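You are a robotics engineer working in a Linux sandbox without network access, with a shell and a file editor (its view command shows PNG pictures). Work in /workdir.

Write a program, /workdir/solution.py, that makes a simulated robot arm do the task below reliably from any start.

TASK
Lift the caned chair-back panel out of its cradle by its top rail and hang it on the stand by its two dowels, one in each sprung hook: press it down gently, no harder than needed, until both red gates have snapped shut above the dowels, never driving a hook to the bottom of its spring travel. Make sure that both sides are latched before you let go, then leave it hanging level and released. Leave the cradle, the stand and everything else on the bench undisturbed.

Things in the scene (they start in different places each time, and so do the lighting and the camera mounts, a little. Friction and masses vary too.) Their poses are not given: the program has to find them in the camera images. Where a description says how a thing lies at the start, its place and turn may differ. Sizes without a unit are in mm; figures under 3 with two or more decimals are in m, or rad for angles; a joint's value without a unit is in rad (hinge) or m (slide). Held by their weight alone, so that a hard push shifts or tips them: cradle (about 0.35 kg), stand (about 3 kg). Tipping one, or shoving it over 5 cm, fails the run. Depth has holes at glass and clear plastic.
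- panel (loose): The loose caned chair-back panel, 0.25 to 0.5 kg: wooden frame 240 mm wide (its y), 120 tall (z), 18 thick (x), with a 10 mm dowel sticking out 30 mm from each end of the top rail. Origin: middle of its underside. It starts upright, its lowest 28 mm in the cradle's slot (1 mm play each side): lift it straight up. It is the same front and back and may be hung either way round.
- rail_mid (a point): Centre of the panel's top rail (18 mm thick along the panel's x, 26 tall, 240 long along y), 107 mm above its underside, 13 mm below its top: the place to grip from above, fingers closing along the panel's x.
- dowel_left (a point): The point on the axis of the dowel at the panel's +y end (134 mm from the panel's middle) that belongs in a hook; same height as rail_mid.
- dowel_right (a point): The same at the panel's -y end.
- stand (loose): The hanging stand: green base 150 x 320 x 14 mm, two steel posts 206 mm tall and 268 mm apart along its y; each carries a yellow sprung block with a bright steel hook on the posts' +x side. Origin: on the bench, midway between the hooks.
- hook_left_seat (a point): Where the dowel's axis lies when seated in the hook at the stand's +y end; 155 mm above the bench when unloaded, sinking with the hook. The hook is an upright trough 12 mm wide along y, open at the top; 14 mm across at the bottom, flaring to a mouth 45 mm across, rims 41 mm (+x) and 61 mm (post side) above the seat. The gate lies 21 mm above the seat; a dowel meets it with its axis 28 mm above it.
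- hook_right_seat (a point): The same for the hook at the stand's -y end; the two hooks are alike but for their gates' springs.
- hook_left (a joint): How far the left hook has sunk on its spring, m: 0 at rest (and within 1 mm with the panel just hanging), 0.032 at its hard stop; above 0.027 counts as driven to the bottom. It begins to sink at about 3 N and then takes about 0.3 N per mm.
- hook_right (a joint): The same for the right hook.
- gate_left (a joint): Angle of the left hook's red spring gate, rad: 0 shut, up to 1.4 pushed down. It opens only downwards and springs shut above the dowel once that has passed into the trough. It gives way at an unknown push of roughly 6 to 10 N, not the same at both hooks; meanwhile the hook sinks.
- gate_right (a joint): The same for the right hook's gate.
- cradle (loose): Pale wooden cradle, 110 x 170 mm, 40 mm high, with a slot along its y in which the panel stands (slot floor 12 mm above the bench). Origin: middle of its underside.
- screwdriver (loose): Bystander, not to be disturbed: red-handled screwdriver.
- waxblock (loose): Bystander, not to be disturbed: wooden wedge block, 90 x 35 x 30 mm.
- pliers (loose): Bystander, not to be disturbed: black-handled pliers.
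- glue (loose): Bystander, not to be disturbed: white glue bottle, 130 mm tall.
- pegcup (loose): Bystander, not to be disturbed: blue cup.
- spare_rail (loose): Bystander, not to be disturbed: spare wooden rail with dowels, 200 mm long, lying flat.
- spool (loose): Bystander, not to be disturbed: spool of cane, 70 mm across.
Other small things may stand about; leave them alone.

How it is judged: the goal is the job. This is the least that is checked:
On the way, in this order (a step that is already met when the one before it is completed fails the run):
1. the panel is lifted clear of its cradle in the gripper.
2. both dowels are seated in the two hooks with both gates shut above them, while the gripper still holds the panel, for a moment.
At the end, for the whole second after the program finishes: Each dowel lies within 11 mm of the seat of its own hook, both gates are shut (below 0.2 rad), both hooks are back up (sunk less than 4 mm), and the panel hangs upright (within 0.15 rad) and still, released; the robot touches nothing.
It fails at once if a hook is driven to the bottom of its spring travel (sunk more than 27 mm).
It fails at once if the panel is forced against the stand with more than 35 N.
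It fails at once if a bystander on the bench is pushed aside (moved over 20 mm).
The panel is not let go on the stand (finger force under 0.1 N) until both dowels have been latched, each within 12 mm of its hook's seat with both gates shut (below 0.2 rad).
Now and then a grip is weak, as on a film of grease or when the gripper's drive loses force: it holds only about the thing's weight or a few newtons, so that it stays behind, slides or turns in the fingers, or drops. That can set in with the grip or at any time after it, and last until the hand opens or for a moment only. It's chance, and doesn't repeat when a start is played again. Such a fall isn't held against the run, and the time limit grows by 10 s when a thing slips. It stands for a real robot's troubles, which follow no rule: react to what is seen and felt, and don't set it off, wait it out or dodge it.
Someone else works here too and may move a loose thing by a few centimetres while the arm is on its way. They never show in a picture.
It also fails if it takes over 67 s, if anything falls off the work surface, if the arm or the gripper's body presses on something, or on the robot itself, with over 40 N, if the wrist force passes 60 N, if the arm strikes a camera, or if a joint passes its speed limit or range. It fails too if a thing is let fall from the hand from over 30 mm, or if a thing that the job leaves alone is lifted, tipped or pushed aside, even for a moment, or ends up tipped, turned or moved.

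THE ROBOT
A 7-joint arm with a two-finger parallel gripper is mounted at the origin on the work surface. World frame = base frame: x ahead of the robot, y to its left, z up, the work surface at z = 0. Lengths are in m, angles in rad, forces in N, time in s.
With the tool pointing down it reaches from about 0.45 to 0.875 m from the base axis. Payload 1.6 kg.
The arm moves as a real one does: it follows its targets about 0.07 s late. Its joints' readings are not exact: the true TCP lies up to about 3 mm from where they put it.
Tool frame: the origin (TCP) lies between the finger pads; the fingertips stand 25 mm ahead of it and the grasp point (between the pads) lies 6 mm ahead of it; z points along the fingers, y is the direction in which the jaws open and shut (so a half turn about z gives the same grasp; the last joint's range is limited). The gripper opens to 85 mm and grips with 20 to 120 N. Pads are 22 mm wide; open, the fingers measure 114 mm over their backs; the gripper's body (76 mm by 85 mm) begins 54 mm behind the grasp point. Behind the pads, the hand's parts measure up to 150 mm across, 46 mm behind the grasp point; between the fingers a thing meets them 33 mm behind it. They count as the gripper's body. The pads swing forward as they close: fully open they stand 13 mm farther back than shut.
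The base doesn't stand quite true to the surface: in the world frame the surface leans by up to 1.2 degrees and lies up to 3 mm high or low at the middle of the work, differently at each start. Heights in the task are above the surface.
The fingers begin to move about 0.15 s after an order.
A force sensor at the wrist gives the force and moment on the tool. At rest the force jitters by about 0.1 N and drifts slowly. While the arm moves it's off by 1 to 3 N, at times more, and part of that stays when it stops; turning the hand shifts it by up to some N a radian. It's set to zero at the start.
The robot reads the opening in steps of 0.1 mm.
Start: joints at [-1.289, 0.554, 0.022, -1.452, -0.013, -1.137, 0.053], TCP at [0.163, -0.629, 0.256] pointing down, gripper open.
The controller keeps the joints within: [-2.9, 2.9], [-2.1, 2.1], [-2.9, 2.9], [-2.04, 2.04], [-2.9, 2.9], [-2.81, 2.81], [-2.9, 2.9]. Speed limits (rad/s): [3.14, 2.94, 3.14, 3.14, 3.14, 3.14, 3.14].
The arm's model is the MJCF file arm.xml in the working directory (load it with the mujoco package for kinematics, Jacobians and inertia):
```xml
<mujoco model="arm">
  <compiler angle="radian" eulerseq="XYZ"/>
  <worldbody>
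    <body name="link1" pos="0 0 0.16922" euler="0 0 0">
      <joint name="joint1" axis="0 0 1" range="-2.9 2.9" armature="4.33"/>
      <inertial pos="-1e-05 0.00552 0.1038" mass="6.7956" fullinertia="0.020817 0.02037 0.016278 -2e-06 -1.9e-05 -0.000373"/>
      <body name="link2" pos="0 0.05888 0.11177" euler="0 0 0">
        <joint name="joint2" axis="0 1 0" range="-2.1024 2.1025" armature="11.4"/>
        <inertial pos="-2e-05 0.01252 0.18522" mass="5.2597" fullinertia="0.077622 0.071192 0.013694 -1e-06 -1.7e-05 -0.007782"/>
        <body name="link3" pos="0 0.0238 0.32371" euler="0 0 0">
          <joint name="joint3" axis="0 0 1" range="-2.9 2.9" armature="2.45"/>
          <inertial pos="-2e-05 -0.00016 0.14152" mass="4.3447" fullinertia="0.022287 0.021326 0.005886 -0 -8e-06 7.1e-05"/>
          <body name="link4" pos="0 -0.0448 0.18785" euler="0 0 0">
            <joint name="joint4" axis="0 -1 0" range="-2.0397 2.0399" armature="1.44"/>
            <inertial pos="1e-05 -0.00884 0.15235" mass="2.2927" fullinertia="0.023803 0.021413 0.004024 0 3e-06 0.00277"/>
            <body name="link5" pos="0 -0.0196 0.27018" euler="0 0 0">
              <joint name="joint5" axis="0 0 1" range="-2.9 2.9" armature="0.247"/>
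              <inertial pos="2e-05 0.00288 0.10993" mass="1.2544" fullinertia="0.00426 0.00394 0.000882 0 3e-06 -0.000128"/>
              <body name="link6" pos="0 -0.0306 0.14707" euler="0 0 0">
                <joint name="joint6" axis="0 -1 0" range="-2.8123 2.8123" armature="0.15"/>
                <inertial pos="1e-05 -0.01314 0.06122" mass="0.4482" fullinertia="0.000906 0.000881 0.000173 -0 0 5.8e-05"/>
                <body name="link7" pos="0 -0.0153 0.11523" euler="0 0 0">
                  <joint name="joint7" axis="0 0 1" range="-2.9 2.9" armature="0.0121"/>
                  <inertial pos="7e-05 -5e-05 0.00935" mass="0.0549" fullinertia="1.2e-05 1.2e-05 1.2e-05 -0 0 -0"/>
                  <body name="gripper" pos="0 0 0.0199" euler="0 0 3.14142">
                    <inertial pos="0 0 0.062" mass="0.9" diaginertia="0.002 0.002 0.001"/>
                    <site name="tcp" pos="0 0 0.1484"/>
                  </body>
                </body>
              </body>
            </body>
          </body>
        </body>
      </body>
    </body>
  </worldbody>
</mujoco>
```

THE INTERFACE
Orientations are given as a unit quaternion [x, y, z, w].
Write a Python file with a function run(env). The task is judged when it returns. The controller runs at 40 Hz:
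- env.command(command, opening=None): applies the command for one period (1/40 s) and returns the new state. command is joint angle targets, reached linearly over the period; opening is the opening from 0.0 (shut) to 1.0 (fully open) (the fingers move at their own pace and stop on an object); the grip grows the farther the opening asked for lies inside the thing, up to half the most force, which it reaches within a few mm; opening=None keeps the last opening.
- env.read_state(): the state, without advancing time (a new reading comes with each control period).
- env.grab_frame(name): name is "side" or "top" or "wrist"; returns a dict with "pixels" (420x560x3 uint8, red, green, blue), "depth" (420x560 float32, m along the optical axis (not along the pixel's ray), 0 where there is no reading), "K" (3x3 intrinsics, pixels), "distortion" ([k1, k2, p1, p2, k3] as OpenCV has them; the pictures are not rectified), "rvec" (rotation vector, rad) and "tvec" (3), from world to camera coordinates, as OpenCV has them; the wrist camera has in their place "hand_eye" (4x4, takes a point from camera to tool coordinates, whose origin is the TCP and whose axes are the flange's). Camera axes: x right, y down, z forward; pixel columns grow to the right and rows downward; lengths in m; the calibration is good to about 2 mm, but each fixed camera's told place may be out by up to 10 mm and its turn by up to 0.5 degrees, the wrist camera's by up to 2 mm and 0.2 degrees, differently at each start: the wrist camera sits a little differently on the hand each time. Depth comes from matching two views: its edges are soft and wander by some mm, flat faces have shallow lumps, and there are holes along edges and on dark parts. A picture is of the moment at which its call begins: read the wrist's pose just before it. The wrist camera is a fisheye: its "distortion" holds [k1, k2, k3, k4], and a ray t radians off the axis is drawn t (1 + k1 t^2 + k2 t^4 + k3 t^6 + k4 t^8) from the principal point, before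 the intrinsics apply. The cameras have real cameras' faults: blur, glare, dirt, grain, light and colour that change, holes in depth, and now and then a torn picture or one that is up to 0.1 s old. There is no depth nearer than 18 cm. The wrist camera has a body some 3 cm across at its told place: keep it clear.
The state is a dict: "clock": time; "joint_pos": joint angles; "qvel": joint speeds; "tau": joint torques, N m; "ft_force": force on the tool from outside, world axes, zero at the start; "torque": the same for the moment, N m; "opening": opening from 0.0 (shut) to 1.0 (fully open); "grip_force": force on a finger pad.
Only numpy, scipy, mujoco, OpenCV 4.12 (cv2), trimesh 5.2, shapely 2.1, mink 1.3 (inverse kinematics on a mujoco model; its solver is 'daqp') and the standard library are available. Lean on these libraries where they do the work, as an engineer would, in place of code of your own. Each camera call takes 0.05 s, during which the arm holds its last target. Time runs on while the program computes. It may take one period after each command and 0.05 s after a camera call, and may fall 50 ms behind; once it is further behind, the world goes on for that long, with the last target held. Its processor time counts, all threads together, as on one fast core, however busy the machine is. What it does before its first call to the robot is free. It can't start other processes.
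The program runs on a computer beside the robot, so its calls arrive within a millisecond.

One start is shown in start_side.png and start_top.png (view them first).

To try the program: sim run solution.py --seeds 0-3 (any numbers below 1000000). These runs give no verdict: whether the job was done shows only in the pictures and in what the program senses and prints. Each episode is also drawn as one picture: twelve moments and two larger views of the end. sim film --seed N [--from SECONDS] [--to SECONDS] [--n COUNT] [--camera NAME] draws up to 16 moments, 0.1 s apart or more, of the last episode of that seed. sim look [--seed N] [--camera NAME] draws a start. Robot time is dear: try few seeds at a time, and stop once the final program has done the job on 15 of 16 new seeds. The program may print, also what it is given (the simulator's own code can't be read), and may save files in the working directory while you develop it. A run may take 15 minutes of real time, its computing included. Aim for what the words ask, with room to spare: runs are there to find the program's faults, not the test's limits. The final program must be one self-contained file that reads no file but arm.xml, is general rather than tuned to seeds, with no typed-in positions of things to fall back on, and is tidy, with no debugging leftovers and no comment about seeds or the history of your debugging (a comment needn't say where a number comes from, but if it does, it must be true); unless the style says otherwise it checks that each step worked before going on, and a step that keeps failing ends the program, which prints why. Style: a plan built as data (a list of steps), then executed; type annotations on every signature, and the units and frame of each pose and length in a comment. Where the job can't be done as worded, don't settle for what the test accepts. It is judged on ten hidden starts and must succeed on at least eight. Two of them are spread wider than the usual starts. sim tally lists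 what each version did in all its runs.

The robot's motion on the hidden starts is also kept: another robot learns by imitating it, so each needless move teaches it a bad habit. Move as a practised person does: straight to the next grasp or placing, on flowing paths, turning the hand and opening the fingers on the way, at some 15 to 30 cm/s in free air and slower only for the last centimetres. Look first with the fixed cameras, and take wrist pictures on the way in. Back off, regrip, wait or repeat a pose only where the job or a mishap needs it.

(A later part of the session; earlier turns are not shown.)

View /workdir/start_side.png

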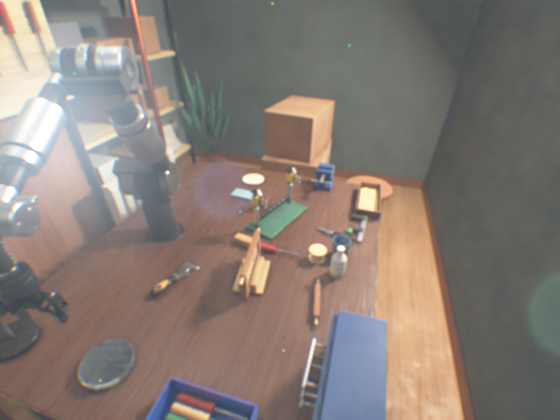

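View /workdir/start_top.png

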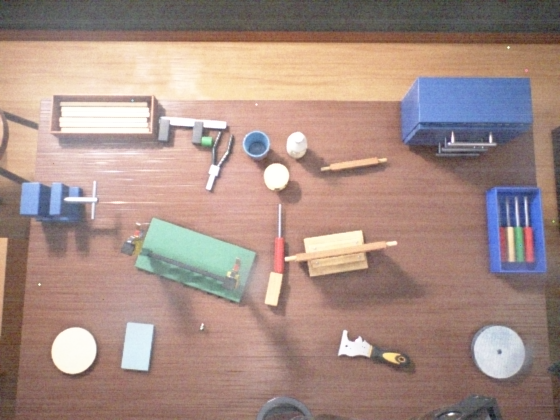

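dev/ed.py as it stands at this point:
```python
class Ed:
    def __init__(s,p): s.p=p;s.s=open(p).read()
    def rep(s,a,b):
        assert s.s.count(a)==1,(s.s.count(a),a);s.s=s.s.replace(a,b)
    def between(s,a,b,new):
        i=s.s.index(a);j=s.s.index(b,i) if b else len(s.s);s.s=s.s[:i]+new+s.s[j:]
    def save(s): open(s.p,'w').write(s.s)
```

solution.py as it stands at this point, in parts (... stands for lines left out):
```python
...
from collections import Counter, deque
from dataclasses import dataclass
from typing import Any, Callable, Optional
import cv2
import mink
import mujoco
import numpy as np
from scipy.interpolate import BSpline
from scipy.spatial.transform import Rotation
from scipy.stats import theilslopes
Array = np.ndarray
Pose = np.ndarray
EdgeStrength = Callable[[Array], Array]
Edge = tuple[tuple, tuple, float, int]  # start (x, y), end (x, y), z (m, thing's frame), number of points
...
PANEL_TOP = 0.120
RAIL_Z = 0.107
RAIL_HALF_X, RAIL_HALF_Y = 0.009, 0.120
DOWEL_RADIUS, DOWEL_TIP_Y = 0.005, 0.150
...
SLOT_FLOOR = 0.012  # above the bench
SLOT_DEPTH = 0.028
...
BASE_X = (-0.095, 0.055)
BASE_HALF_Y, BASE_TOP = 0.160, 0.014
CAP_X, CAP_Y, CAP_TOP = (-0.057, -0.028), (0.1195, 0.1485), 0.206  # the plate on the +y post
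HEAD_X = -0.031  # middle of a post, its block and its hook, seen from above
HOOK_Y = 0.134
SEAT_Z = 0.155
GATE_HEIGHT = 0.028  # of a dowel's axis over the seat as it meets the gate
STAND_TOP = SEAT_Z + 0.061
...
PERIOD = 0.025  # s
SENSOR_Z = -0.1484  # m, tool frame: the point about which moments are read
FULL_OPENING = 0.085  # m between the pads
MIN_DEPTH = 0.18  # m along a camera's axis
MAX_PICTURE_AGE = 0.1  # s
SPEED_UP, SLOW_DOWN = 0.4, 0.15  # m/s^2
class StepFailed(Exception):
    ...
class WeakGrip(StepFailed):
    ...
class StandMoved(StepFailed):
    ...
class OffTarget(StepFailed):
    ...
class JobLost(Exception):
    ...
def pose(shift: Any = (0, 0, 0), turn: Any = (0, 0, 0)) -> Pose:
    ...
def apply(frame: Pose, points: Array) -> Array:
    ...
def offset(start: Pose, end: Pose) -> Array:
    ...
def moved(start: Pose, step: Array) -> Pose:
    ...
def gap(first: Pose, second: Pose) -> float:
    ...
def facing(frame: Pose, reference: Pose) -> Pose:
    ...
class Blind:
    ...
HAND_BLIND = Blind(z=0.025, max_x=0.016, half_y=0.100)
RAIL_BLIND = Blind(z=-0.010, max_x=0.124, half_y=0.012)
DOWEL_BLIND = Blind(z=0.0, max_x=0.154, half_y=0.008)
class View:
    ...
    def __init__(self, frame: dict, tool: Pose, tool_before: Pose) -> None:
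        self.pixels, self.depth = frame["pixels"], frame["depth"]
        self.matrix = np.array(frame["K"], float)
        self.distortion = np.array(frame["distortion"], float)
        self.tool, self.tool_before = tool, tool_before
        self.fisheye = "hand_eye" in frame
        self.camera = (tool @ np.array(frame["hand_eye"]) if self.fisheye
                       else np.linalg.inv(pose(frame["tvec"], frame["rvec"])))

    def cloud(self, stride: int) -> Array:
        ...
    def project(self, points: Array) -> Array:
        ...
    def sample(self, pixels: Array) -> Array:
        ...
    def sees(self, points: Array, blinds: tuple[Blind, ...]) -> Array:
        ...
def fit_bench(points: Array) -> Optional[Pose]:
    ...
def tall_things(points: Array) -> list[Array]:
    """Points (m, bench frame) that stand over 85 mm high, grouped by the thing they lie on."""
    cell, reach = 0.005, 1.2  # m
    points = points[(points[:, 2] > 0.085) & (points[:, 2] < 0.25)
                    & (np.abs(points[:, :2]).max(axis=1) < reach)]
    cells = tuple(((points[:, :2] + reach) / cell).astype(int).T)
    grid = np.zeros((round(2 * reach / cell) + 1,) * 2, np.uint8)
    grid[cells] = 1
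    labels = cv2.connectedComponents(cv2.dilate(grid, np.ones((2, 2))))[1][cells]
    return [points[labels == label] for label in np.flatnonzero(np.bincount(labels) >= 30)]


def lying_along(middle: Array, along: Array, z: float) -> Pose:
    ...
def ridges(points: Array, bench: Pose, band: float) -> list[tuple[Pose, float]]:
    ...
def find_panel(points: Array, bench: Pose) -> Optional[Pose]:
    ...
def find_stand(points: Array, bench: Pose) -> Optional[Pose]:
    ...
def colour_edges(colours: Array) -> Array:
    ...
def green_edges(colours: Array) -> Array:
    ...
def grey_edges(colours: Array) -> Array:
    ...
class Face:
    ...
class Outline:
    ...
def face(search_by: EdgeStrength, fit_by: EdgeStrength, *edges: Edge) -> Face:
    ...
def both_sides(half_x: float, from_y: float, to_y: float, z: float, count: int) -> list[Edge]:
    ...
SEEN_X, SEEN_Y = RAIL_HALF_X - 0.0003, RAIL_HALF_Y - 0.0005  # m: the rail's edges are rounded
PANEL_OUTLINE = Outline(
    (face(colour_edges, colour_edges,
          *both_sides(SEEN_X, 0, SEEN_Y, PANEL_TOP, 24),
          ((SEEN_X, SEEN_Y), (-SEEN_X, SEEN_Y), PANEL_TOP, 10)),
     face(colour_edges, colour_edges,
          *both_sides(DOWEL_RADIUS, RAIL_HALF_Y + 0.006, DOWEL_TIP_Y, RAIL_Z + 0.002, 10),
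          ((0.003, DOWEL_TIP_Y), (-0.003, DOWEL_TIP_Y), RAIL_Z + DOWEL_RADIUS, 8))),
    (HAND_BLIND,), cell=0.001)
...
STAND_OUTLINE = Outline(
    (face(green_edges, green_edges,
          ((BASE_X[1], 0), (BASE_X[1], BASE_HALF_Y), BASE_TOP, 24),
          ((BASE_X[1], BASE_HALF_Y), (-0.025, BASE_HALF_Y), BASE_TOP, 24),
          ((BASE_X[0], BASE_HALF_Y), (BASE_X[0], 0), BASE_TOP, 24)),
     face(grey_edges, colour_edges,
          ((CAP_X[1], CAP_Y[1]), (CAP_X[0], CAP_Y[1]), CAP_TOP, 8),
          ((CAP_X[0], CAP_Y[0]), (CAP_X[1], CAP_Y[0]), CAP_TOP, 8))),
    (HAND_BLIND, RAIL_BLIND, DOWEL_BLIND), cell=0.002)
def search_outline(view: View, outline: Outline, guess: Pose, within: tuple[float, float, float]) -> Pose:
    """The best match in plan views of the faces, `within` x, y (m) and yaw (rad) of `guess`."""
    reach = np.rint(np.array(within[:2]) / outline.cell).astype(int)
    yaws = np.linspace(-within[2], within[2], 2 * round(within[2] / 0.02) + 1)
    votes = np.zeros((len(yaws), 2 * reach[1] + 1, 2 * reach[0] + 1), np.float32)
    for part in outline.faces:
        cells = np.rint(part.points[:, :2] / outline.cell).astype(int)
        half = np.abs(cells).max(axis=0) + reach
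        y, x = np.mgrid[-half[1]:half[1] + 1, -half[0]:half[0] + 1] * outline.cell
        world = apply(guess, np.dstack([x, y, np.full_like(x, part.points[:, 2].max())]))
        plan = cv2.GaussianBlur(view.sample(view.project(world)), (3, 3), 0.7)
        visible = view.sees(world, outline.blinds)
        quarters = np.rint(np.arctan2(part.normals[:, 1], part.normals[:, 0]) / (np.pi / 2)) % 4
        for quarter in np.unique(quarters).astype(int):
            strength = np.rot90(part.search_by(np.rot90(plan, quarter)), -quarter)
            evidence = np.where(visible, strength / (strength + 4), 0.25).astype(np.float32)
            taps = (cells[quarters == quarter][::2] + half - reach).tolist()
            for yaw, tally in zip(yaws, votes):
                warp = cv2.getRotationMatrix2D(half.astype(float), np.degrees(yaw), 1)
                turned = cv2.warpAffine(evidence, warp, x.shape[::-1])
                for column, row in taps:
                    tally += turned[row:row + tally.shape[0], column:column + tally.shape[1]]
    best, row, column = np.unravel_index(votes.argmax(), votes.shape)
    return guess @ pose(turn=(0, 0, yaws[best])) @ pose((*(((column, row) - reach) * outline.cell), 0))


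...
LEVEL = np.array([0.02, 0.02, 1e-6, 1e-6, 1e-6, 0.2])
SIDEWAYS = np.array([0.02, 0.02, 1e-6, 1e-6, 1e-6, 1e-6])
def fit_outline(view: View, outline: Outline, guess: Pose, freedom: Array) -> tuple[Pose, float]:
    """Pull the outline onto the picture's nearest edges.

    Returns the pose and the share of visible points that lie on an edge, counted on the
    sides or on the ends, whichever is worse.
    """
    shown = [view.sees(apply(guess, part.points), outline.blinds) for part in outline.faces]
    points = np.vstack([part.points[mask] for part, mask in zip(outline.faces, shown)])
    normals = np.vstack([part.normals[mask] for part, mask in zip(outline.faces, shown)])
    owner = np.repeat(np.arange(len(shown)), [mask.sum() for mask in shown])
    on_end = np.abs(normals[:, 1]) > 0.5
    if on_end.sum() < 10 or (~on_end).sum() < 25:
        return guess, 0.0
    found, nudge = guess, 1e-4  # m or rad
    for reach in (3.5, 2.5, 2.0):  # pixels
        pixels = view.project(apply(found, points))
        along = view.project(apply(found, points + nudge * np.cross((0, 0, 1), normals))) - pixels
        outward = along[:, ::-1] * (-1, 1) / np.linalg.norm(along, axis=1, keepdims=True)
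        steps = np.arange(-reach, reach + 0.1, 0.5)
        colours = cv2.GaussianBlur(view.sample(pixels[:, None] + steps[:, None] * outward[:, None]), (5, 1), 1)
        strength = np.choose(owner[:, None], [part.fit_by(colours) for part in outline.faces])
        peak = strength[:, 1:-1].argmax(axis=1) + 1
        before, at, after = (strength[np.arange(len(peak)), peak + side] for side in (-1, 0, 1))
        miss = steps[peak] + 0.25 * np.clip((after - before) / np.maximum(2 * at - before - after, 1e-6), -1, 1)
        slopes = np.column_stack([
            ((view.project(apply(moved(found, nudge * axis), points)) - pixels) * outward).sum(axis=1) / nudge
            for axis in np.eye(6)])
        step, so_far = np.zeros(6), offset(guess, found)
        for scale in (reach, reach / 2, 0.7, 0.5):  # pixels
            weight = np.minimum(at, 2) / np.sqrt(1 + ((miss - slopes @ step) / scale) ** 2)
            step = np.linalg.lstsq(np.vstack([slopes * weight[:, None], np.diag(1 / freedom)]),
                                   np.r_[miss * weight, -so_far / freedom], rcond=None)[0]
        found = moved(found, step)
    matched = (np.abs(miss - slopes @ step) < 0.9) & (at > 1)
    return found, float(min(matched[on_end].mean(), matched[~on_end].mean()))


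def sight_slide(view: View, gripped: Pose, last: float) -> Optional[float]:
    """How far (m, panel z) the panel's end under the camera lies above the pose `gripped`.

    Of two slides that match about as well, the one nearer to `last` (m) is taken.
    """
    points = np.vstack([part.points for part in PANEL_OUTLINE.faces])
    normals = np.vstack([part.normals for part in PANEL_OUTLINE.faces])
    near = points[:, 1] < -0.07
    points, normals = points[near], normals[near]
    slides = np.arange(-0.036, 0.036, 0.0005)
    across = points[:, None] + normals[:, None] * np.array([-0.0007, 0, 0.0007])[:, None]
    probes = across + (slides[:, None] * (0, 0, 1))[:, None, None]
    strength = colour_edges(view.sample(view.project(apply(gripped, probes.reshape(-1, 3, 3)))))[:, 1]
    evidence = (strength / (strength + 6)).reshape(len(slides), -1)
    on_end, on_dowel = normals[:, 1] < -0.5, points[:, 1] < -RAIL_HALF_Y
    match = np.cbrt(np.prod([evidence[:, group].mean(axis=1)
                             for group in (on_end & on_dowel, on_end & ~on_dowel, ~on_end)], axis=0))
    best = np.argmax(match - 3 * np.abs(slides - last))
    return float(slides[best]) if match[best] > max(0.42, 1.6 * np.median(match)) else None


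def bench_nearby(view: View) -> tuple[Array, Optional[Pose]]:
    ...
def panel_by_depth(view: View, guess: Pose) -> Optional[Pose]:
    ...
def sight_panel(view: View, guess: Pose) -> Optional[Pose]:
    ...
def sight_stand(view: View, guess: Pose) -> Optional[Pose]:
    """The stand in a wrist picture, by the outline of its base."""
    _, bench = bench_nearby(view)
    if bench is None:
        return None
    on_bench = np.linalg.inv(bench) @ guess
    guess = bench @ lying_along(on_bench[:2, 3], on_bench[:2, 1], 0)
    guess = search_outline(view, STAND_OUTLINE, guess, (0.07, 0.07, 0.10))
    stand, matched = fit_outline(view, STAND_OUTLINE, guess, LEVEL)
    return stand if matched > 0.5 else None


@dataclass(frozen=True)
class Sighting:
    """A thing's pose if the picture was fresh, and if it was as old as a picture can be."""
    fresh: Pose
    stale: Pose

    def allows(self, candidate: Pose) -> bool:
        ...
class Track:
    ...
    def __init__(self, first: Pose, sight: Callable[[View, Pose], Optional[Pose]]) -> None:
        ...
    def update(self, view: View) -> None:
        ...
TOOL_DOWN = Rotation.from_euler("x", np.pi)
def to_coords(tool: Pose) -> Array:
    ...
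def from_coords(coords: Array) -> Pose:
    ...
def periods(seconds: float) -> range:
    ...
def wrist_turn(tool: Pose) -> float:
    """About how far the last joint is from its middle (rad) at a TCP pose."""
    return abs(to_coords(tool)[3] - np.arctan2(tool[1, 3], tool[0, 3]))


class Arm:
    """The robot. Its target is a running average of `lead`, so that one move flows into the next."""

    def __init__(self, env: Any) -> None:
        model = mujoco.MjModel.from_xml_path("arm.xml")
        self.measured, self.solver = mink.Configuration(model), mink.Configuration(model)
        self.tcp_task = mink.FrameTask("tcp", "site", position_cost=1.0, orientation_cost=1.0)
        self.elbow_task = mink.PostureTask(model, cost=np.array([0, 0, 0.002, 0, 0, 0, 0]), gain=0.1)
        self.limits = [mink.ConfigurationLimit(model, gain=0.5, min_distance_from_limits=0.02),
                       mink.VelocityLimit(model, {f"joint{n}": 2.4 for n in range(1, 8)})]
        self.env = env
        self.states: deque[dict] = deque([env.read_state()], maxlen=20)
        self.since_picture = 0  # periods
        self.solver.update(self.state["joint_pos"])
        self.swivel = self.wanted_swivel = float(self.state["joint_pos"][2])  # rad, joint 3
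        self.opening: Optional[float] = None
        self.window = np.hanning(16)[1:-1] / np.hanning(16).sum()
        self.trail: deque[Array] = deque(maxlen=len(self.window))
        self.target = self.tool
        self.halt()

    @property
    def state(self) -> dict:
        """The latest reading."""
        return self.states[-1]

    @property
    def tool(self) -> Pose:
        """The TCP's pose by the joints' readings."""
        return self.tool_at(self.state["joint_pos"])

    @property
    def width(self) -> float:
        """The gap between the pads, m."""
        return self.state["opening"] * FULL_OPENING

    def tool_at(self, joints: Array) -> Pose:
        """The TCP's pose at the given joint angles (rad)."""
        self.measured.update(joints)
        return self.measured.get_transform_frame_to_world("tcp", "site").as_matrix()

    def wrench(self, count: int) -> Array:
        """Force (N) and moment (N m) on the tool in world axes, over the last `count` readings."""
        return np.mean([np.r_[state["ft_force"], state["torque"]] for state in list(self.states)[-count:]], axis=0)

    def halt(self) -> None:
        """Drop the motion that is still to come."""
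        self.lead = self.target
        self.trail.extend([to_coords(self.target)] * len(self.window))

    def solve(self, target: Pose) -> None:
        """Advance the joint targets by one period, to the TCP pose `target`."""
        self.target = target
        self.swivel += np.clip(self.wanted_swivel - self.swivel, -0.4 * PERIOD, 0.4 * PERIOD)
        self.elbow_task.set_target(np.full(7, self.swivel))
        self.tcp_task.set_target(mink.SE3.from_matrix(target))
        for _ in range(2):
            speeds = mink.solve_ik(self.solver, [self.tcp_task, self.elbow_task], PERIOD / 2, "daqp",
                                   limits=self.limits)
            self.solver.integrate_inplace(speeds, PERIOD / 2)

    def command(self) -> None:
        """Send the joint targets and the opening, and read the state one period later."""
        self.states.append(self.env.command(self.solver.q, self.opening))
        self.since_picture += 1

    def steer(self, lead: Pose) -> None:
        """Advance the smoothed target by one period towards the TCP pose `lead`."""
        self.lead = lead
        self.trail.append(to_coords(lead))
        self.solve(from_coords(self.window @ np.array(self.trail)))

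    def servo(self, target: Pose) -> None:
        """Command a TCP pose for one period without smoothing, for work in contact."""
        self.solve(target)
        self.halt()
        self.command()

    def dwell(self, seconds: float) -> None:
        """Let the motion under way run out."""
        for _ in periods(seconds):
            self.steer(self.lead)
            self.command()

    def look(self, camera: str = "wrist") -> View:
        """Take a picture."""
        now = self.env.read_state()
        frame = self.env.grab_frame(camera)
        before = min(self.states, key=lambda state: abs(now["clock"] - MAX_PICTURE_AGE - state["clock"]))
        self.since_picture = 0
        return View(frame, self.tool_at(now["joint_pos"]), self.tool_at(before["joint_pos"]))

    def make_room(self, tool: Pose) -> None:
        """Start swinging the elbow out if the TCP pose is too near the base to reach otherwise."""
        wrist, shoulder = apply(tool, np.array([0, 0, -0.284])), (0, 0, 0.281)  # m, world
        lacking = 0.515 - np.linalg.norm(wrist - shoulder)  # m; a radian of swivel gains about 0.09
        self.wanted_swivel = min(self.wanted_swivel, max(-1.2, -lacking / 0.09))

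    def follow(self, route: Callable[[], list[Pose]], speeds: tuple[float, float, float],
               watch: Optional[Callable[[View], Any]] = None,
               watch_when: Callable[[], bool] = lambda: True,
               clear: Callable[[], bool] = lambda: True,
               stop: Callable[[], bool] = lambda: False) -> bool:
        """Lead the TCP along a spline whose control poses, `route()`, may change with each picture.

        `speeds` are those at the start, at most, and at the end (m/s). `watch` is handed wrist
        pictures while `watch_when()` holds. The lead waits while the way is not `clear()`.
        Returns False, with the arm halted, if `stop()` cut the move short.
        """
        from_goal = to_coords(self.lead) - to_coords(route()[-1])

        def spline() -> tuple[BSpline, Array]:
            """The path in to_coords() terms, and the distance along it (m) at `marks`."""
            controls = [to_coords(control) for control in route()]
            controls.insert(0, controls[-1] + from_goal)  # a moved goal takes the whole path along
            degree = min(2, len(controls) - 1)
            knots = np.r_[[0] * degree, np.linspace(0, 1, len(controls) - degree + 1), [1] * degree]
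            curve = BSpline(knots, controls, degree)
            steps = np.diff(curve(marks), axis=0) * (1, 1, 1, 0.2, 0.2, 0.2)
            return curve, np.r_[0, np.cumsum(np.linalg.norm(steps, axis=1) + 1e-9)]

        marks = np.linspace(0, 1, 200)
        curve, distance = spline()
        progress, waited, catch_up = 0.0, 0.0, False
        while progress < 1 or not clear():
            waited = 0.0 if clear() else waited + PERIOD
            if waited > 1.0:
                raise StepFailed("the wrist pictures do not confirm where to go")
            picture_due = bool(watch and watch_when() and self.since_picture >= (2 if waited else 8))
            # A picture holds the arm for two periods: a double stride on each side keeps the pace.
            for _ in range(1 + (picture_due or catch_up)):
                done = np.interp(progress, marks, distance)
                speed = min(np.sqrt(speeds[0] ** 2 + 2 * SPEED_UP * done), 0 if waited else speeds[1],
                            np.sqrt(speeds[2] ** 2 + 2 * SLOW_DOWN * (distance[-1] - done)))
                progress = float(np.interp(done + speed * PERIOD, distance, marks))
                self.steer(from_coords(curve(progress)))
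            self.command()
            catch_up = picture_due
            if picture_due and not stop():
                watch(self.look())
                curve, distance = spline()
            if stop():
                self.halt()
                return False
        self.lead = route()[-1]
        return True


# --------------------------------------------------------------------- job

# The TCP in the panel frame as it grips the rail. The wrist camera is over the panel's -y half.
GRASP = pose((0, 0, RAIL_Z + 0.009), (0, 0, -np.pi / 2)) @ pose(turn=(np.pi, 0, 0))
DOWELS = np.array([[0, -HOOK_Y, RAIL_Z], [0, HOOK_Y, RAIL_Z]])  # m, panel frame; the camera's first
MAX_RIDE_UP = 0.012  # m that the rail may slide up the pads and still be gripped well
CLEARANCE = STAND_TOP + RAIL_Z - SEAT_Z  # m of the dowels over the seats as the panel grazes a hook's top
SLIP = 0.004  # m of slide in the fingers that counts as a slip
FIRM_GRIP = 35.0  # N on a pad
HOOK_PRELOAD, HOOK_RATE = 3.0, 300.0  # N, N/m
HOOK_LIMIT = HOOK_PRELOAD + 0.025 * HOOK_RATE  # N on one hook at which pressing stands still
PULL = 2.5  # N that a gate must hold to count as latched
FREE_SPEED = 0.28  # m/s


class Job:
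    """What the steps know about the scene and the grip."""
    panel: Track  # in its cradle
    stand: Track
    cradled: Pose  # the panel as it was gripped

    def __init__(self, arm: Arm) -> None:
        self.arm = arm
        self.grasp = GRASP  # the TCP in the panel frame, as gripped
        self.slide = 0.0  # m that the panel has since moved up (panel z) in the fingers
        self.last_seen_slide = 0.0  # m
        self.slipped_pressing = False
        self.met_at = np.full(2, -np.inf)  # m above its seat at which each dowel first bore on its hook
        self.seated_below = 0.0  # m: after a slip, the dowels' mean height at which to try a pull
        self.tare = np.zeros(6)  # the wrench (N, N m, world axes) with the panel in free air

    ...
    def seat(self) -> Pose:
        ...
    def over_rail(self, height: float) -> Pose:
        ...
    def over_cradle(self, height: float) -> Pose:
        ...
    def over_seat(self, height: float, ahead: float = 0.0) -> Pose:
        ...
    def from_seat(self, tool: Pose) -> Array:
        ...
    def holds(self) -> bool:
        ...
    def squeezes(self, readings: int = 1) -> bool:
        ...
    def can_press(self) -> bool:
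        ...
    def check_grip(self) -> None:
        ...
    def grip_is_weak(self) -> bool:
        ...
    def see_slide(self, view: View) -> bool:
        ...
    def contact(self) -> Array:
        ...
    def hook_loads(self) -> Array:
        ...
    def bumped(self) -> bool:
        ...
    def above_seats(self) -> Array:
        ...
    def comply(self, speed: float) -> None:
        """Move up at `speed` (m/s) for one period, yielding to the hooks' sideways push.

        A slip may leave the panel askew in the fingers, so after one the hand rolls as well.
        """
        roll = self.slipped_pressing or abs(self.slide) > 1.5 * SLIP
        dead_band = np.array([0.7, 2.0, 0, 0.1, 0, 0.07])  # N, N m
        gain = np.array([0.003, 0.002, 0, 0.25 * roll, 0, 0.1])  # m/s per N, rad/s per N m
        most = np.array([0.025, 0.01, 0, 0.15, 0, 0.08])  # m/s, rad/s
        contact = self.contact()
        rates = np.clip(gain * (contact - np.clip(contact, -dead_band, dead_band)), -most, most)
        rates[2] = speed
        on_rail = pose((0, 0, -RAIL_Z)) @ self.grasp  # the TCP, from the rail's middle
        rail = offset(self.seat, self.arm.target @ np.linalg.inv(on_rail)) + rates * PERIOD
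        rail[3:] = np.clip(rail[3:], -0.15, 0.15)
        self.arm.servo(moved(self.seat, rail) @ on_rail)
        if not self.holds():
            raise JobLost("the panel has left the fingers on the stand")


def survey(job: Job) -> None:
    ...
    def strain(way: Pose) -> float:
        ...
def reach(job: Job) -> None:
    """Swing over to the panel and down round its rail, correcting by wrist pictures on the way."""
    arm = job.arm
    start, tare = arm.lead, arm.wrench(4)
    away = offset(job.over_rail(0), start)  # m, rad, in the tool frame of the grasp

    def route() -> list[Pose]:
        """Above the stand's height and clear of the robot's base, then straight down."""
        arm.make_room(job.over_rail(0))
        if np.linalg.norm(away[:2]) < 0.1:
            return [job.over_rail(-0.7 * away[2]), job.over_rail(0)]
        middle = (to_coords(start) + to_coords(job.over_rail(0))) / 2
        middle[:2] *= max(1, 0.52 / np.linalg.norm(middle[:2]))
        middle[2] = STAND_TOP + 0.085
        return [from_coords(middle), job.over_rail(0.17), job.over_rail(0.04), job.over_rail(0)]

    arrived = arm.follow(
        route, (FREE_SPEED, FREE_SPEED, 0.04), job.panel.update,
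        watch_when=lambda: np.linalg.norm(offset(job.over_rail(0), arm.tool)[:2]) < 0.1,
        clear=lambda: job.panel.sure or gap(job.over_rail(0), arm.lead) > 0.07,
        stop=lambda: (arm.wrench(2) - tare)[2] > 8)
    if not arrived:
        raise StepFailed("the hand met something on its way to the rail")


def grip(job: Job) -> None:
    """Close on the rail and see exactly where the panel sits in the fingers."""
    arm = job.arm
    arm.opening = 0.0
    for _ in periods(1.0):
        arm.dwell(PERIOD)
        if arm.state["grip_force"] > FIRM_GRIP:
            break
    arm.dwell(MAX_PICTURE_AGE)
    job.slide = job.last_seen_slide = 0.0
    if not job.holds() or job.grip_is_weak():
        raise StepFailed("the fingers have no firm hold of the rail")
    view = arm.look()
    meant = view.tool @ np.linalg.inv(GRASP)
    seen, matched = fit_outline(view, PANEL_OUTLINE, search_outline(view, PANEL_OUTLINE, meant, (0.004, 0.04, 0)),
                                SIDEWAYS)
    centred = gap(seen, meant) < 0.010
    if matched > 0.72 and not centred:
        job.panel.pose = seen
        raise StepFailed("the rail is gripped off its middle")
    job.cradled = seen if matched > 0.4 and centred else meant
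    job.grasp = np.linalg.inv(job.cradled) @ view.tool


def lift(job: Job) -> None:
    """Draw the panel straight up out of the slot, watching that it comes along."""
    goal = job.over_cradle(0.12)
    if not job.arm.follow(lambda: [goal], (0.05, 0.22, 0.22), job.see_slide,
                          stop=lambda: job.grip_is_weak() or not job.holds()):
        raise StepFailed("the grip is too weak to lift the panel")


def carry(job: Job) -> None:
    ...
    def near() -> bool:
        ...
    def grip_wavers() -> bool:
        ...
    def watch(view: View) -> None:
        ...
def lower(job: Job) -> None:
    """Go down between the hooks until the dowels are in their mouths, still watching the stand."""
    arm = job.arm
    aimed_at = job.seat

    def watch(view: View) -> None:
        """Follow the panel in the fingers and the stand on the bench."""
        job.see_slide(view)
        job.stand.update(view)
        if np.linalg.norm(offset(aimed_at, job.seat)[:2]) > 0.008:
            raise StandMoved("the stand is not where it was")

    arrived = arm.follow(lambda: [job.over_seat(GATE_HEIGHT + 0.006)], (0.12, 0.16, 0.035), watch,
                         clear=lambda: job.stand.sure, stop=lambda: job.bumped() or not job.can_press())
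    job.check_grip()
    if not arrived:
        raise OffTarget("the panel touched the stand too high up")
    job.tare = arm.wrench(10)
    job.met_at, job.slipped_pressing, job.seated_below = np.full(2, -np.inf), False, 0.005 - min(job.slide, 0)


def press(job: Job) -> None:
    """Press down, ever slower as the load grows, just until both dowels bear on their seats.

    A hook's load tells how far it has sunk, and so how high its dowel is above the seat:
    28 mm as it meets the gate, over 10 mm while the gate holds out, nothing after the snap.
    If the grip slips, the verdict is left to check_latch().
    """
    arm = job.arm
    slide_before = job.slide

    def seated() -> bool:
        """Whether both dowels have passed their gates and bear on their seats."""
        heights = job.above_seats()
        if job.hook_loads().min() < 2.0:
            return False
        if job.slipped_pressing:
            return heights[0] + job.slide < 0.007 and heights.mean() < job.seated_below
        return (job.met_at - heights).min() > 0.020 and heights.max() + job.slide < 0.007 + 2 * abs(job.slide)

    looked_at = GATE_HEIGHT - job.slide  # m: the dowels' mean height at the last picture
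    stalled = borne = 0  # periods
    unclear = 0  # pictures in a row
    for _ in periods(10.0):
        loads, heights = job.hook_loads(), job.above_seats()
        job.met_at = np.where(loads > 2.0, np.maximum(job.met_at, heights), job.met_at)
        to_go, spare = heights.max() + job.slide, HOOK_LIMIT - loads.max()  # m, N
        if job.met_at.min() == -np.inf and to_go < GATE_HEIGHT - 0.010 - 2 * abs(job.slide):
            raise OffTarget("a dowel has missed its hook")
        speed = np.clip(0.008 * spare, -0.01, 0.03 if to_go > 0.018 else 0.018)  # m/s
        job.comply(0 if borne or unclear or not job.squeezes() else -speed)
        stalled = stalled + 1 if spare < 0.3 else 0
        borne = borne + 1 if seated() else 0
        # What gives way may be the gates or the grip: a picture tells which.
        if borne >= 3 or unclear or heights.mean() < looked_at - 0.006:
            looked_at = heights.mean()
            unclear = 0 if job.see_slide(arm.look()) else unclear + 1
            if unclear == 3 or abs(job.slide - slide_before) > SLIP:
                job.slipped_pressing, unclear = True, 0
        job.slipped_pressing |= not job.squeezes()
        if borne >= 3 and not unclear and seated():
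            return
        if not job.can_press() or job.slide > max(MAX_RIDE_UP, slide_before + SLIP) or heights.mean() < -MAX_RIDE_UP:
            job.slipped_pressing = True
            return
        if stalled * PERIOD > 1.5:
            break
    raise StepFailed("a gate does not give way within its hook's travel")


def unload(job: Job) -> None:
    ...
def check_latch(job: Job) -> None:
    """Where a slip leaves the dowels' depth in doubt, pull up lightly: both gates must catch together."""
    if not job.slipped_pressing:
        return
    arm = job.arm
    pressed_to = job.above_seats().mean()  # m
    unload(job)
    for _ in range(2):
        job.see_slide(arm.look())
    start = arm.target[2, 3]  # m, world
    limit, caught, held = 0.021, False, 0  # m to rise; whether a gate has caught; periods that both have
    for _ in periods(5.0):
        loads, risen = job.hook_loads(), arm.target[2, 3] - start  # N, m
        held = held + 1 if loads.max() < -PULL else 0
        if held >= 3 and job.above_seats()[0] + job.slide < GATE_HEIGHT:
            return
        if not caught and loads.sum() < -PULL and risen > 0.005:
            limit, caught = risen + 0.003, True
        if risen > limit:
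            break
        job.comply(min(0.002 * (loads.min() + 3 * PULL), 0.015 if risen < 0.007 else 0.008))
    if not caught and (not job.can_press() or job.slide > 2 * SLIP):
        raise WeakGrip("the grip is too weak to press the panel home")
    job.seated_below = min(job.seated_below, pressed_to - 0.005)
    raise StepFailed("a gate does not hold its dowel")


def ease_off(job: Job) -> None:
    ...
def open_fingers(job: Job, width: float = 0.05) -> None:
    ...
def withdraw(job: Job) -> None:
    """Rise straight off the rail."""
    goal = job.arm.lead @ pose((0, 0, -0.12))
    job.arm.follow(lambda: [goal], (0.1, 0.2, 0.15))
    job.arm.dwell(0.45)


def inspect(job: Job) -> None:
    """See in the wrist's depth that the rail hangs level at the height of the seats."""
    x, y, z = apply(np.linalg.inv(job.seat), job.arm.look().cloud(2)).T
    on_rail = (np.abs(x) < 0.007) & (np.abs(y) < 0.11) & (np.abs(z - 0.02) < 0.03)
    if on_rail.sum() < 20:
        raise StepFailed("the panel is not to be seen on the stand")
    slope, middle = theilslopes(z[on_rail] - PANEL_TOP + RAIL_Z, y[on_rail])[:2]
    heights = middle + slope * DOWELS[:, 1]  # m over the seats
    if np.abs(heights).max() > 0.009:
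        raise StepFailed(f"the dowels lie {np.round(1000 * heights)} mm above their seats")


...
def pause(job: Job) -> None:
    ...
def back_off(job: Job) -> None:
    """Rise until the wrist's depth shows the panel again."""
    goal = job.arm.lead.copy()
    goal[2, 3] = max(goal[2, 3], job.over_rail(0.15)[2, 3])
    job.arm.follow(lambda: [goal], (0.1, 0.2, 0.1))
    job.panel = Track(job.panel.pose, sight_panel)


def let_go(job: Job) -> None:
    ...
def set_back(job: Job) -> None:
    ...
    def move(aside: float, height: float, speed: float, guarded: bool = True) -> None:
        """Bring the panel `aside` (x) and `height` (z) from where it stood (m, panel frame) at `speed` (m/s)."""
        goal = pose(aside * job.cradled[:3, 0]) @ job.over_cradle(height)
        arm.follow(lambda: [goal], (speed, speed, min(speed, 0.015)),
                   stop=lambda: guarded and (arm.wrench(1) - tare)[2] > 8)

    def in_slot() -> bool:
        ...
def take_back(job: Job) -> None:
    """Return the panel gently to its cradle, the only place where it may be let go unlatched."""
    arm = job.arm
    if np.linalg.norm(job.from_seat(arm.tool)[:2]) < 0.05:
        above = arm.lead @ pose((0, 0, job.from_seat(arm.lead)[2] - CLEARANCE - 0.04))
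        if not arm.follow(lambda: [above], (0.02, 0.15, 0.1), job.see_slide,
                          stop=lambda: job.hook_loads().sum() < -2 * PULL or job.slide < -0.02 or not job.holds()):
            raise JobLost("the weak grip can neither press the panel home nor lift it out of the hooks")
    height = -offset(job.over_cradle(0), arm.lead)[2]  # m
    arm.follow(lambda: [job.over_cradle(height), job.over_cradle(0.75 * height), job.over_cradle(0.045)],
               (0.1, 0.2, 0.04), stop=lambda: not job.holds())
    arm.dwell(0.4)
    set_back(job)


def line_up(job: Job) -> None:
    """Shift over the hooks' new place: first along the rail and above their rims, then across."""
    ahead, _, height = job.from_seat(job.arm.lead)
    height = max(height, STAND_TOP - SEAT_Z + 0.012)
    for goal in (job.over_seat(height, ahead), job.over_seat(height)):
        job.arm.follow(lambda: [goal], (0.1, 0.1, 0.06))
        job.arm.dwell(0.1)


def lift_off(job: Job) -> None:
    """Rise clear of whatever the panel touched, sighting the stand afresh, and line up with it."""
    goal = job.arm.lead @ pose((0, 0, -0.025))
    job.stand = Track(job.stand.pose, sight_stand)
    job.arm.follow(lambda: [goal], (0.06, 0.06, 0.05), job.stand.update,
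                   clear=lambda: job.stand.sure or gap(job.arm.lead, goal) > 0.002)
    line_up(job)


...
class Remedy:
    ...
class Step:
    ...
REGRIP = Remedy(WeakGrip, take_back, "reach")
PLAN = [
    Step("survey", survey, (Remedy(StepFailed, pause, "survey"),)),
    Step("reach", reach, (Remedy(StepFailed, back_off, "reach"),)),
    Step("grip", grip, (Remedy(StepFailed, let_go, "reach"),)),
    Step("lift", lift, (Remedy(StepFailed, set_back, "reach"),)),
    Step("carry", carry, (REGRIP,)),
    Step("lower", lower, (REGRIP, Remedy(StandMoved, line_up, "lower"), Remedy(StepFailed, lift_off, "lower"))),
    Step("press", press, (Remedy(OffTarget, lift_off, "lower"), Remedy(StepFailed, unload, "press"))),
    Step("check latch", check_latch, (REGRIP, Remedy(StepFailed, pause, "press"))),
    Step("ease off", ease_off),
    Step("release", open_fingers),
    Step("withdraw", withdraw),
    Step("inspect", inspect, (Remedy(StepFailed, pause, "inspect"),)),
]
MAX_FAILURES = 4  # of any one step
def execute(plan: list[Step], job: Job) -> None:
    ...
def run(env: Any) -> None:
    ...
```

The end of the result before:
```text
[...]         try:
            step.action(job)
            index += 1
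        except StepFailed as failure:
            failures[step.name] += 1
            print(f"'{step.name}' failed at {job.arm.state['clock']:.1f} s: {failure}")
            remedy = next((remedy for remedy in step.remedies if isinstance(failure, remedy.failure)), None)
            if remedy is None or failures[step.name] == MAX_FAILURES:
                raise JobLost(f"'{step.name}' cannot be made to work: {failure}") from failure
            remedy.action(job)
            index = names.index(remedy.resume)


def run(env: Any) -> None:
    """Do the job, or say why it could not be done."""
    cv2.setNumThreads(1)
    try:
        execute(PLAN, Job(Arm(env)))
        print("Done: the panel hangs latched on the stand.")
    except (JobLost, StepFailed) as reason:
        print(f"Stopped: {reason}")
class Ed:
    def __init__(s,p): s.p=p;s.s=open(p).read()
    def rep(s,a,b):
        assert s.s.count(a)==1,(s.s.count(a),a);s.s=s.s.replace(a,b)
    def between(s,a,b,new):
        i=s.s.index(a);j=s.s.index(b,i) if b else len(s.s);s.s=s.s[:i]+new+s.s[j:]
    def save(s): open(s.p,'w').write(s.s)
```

```bash
cd /workdir && cp solution.py dev/before_tidy.py && cat > dev/e_final.py <<'EOF'
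import sys; sys.path.insert(0,'dev')
from ed import Ed
e=Ed('solution.py')
# names that shadowed the step function
e.rep('''    cell, reach = 0.005, 1.2  # m
    points = points[(points[:, 2] > 0.085) & (points[:, 2] < 0.25)
                    & (np.abs(points[:, :2]).max(axis=1) < reach)]
    cells = tuple(((points[:, :2] + reach) / cell).astype(int).T)
    grid = np.zeros((round(2 * reach / cell) + 1,) * 2, np.uint8)''','''    cell, extent = 0.005, 1.2  # m
    points = points[(points[:, 2] > 0.085) & (points[:, 2] < 0.25)
                    & (np.abs(points[:, :2]).max(axis=1) < extent)]
    cells = tuple(((points[:, :2] + extent) / cell).astype(int).T)
    grid = np.zeros((round(2 * extent / cell) + 1,) * 2, np.uint8)''')
e.rep("    reach = np.rint(np.array(within[:2]) / outline.cell).astype(int)\n","    margin = np.rint(np.array(within[:2]) / outline.cell).astype(int)  # cells\n")
e.rep("2 * reach[1] + 1, 2 * reach[0] + 1","2 * margin[1] + 1, 2 * margin[0] + 1")
e.rep("max(axis=0) + reach","max(axis=0) + margin")
e.rep("half - reach).tolist()","half - margin).tolist()")
e.rep("((column, row) - reach)","((column, row) - margin)")
e.rep("for reach in (3.5, 2.5, 2.0)","for margin in (3.5, 2.5, 2.0)")
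e.rep("np.arange(-reach, reach + 0.1, 0.5)","np.arange(-margin, margin + 0.1, 0.5)")
e.rep("(reach, reach / 2, 0.7, 0.5)","(margin, margin / 2, 0.7, 0.5)")
# units and frames
e.rep("    slides = np.arange(-0.036, 0.036, 0.0005)\n","    slides = np.arange(-0.036, 0.036, 0.0005)  # m, panel z\n")
e.rep("by the outline of its base.","by the outlines of its base and of its posts' caps.")
e.rep('''        self.camera = (tool @ np.array(frame["hand_eye"]) if self.fisheye
''','''        self.camera = (tool @ np.array(frame["hand_eye"]) if self.fisheye  # m, camera to world
''')
e.rep("    fresh: Pose\n    stale: Pose\n","    fresh: Pose  # m, world\n    stale: Pose  # m, world\n")
e.rep("        self.target = self.tool\n        self.halt()","        self.target = self.tool  # the commanded TCP pose; m, world\n        self.halt()")
e.rep("    panel: Track  # in its cradle\n    stand: Track\n    cradled: Pose  # the panel as it was gripped\n",
      "    panel: Track  # in its cradle; m, world\n    stand: Track  # m, world\n    cradled: Pose  # the panel as it was gripped; m, world\n")
e.rep("# The TCP in the panel frame as it grips the rail.","# The TCP's pose (m, panel frame) as it grips the rail.")
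e.rep("# the TCP in the panel frame, as gripped","# the TCP as gripped; m, panel frame")
e.rep("# the TCP, from the rail's middle","# the TCP; m, panel axes from the rail's middle")
e.rep("    start, tare = arm.lead, arm.wrench(4)\n","    start, tare = arm.lead, arm.wrench(4)  # TCP pose (m) and wrench (N, N m), world\n")
e.rep("    meant = view.tool @ np.linalg.inv(GRASP)\n","    meant = view.tool @ np.linalg.inv(GRASP)  # the panel if gripped as planned; m, world\n")
e.rep("    goal = job.over_cradle(0.12)\n","    goal = job.over_cradle(0.12)  # TCP; m, world\n")
e.rep("    aimed_at = job.seat\n","    aimed_at = job.seat  # m, world\n")
e.rep("    slide_before = job.slide\n","    slide_before = job.slide  # m, panel z\n")
e.rep("    goal = job.arm.lead @ pose((0, 0, -0.12))\n","    goal = job.arm.lead @ pose((0, 0, -0.12))  # TCP; m, world\n")
e.rep("    goal = job.arm.lead.copy()\n","    goal = job.arm.lead.copy()  # TCP; m, world\n")
e.rep("@ job.over_cradle(height)\n        arm.follow","@ job.over_cradle(height)  # TCP; m, world\n        arm.follow")
e.rep("- CLEARANCE - 0.04))\n","- CLEARANCE - 0.04))  # TCP; m, world\n")
e.rep("    ahead, _, height = job.from_seat(job.arm.lead)\n","    ahead, _, height = job.from_seat(job.arm.lead)  # m, seat frame\n")
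e.rep("    goal = job.arm.lead @ pose((0, 0, -0.025))\n","    goal = job.arm.lead @ pose((0, 0, -0.025))  # TCP; m, world\n")
e.rep("job.arm.look().cloud(2)).T\n","job.arm.look().cloud(2)).T  # m, seat frame\n")
e.rep("    pressed_to = job.above_seats().mean()  # m\n","    pressed_to = job.above_seats().mean()  # m over the seats\n")
e.save()
EOF
python dev/e_final.py && python -m py_compile solution.py && awk 'length>120' solution.py; grep -n '\breach\b' solution.py; sim run solution.py --seeds 100-107 | grep -v -e printed
```

```text
615:        """Start swinging the elbow out if the TCP pose is too near the base to reach otherwise."""
816:def reach(job: Job) -> None:
1147:REGRIP = Remedy(WeakGrip, take_back, "reach")
1150:    Step("reach", reach, (Remedy(StepFailed, back_off, "reach"),)),
1151:    Step("grip", grip, (Remedy(StepFailed, let_go, "reach"),)),
1152:    Step("lift", lift, (Remedy(StepFailed, set_back, "reach"),)),
seed 100: ran (13.42 s, 0.05 s of it while the program computed)
  peaks (forces smoothed over 0.04 s; joint_speed as a share of its limit): {'wrist_N': 8.88, 'joint_speed': 0.22}
    Done: the panel hangs latched on the stand.
seed 101: ran (17.1 s, 0.05 s of it while the program computed)
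  peaks (forces smoothed over 0.04 s; joint_speed as a share of its limit): {'wrist_N': 45.12, 'joint_speed': 0.23}
    'lift' failed at 6.0 s: the grip is too weak to lift the panel
    Done: the panel hangs latched on the stand.
seed 102: ran (14.02 s, 0.05 s of it while the program computed)
  peaks (forces smoothed over 0.04 s; joint_speed as a share of its limit): {'wrist_N': 9.56, 'joint_speed': 0.26}; upsets: ['stand was moved 26 mm at 7.7 s']
    'lower' failed at 8.0 s: the stand is not where it was
    Done: the panel hangs latched on the stand.
seed 103: ran (14.5 s, 0.05 s of it while the program computed)
  peaks (forces smoothed over 0.04 s; joint_speed as a share of its limit): {'wrist_N': 8.04, 'joint_speed': 0.28}; upsets: ['stand was moved 18 mm at 8.4 s']
    'lower' failed at 8.7 s: the stand is not where it was
    Done: the panel hangs latched on the stand.
seed 104: ran (13.37 s)
  peaks (forces smoothed over 0.04 s; joint_speed as a share of its limit): {'wrist_N': 9.09, 'joint_speed': 0.26}
    Done: the panel hangs latched on the stand.
seed 105: ran (12.87 s)
  peaks (forces smoothed over 0.04 s; joint_speed as a share of its limit): {'wrist_N': 9.97, 'joint_speed': 0.26}
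    Done: the panel hangs latched on the stand.
seed 106: ran (14.65 s)
  peaks (forces smoothed over 0.04 s; joint_speed as a share of its limit): {'wrist_N': 8.0, 'joint_speed': 0.19}
    Done: the panel hangs latched on the stand.
seed 107: ran (12.82 s)
  peaks (forces smoothed over 0.04 s; joint_speed as a share of its limit): {'wrist_N': 8.18, 'joint_speed': 0.24}
    Done: the panel hangs latched on the stand.
seed 100 drawn, picture: /workdir/pics/film_65_100.png
seed 101 drawn, picture: /workdir/pics/film_65_101.png
seed 102 drawn, picture: /workdir/pics/film_65_102.png
seed 103 drawn, picture: /workdir/pics/film_65_103.png
seed 104 drawn, picture: /workdir/pics/film_65_104.png
seed 105 drawn, picture: /workdir/pics/film_65_105.png
seed 106 drawn, picture: /workdir/pics/film_65_106.png
seed 107 drawn, picture: /workdir/pics/film_65_107.png
8 run
```

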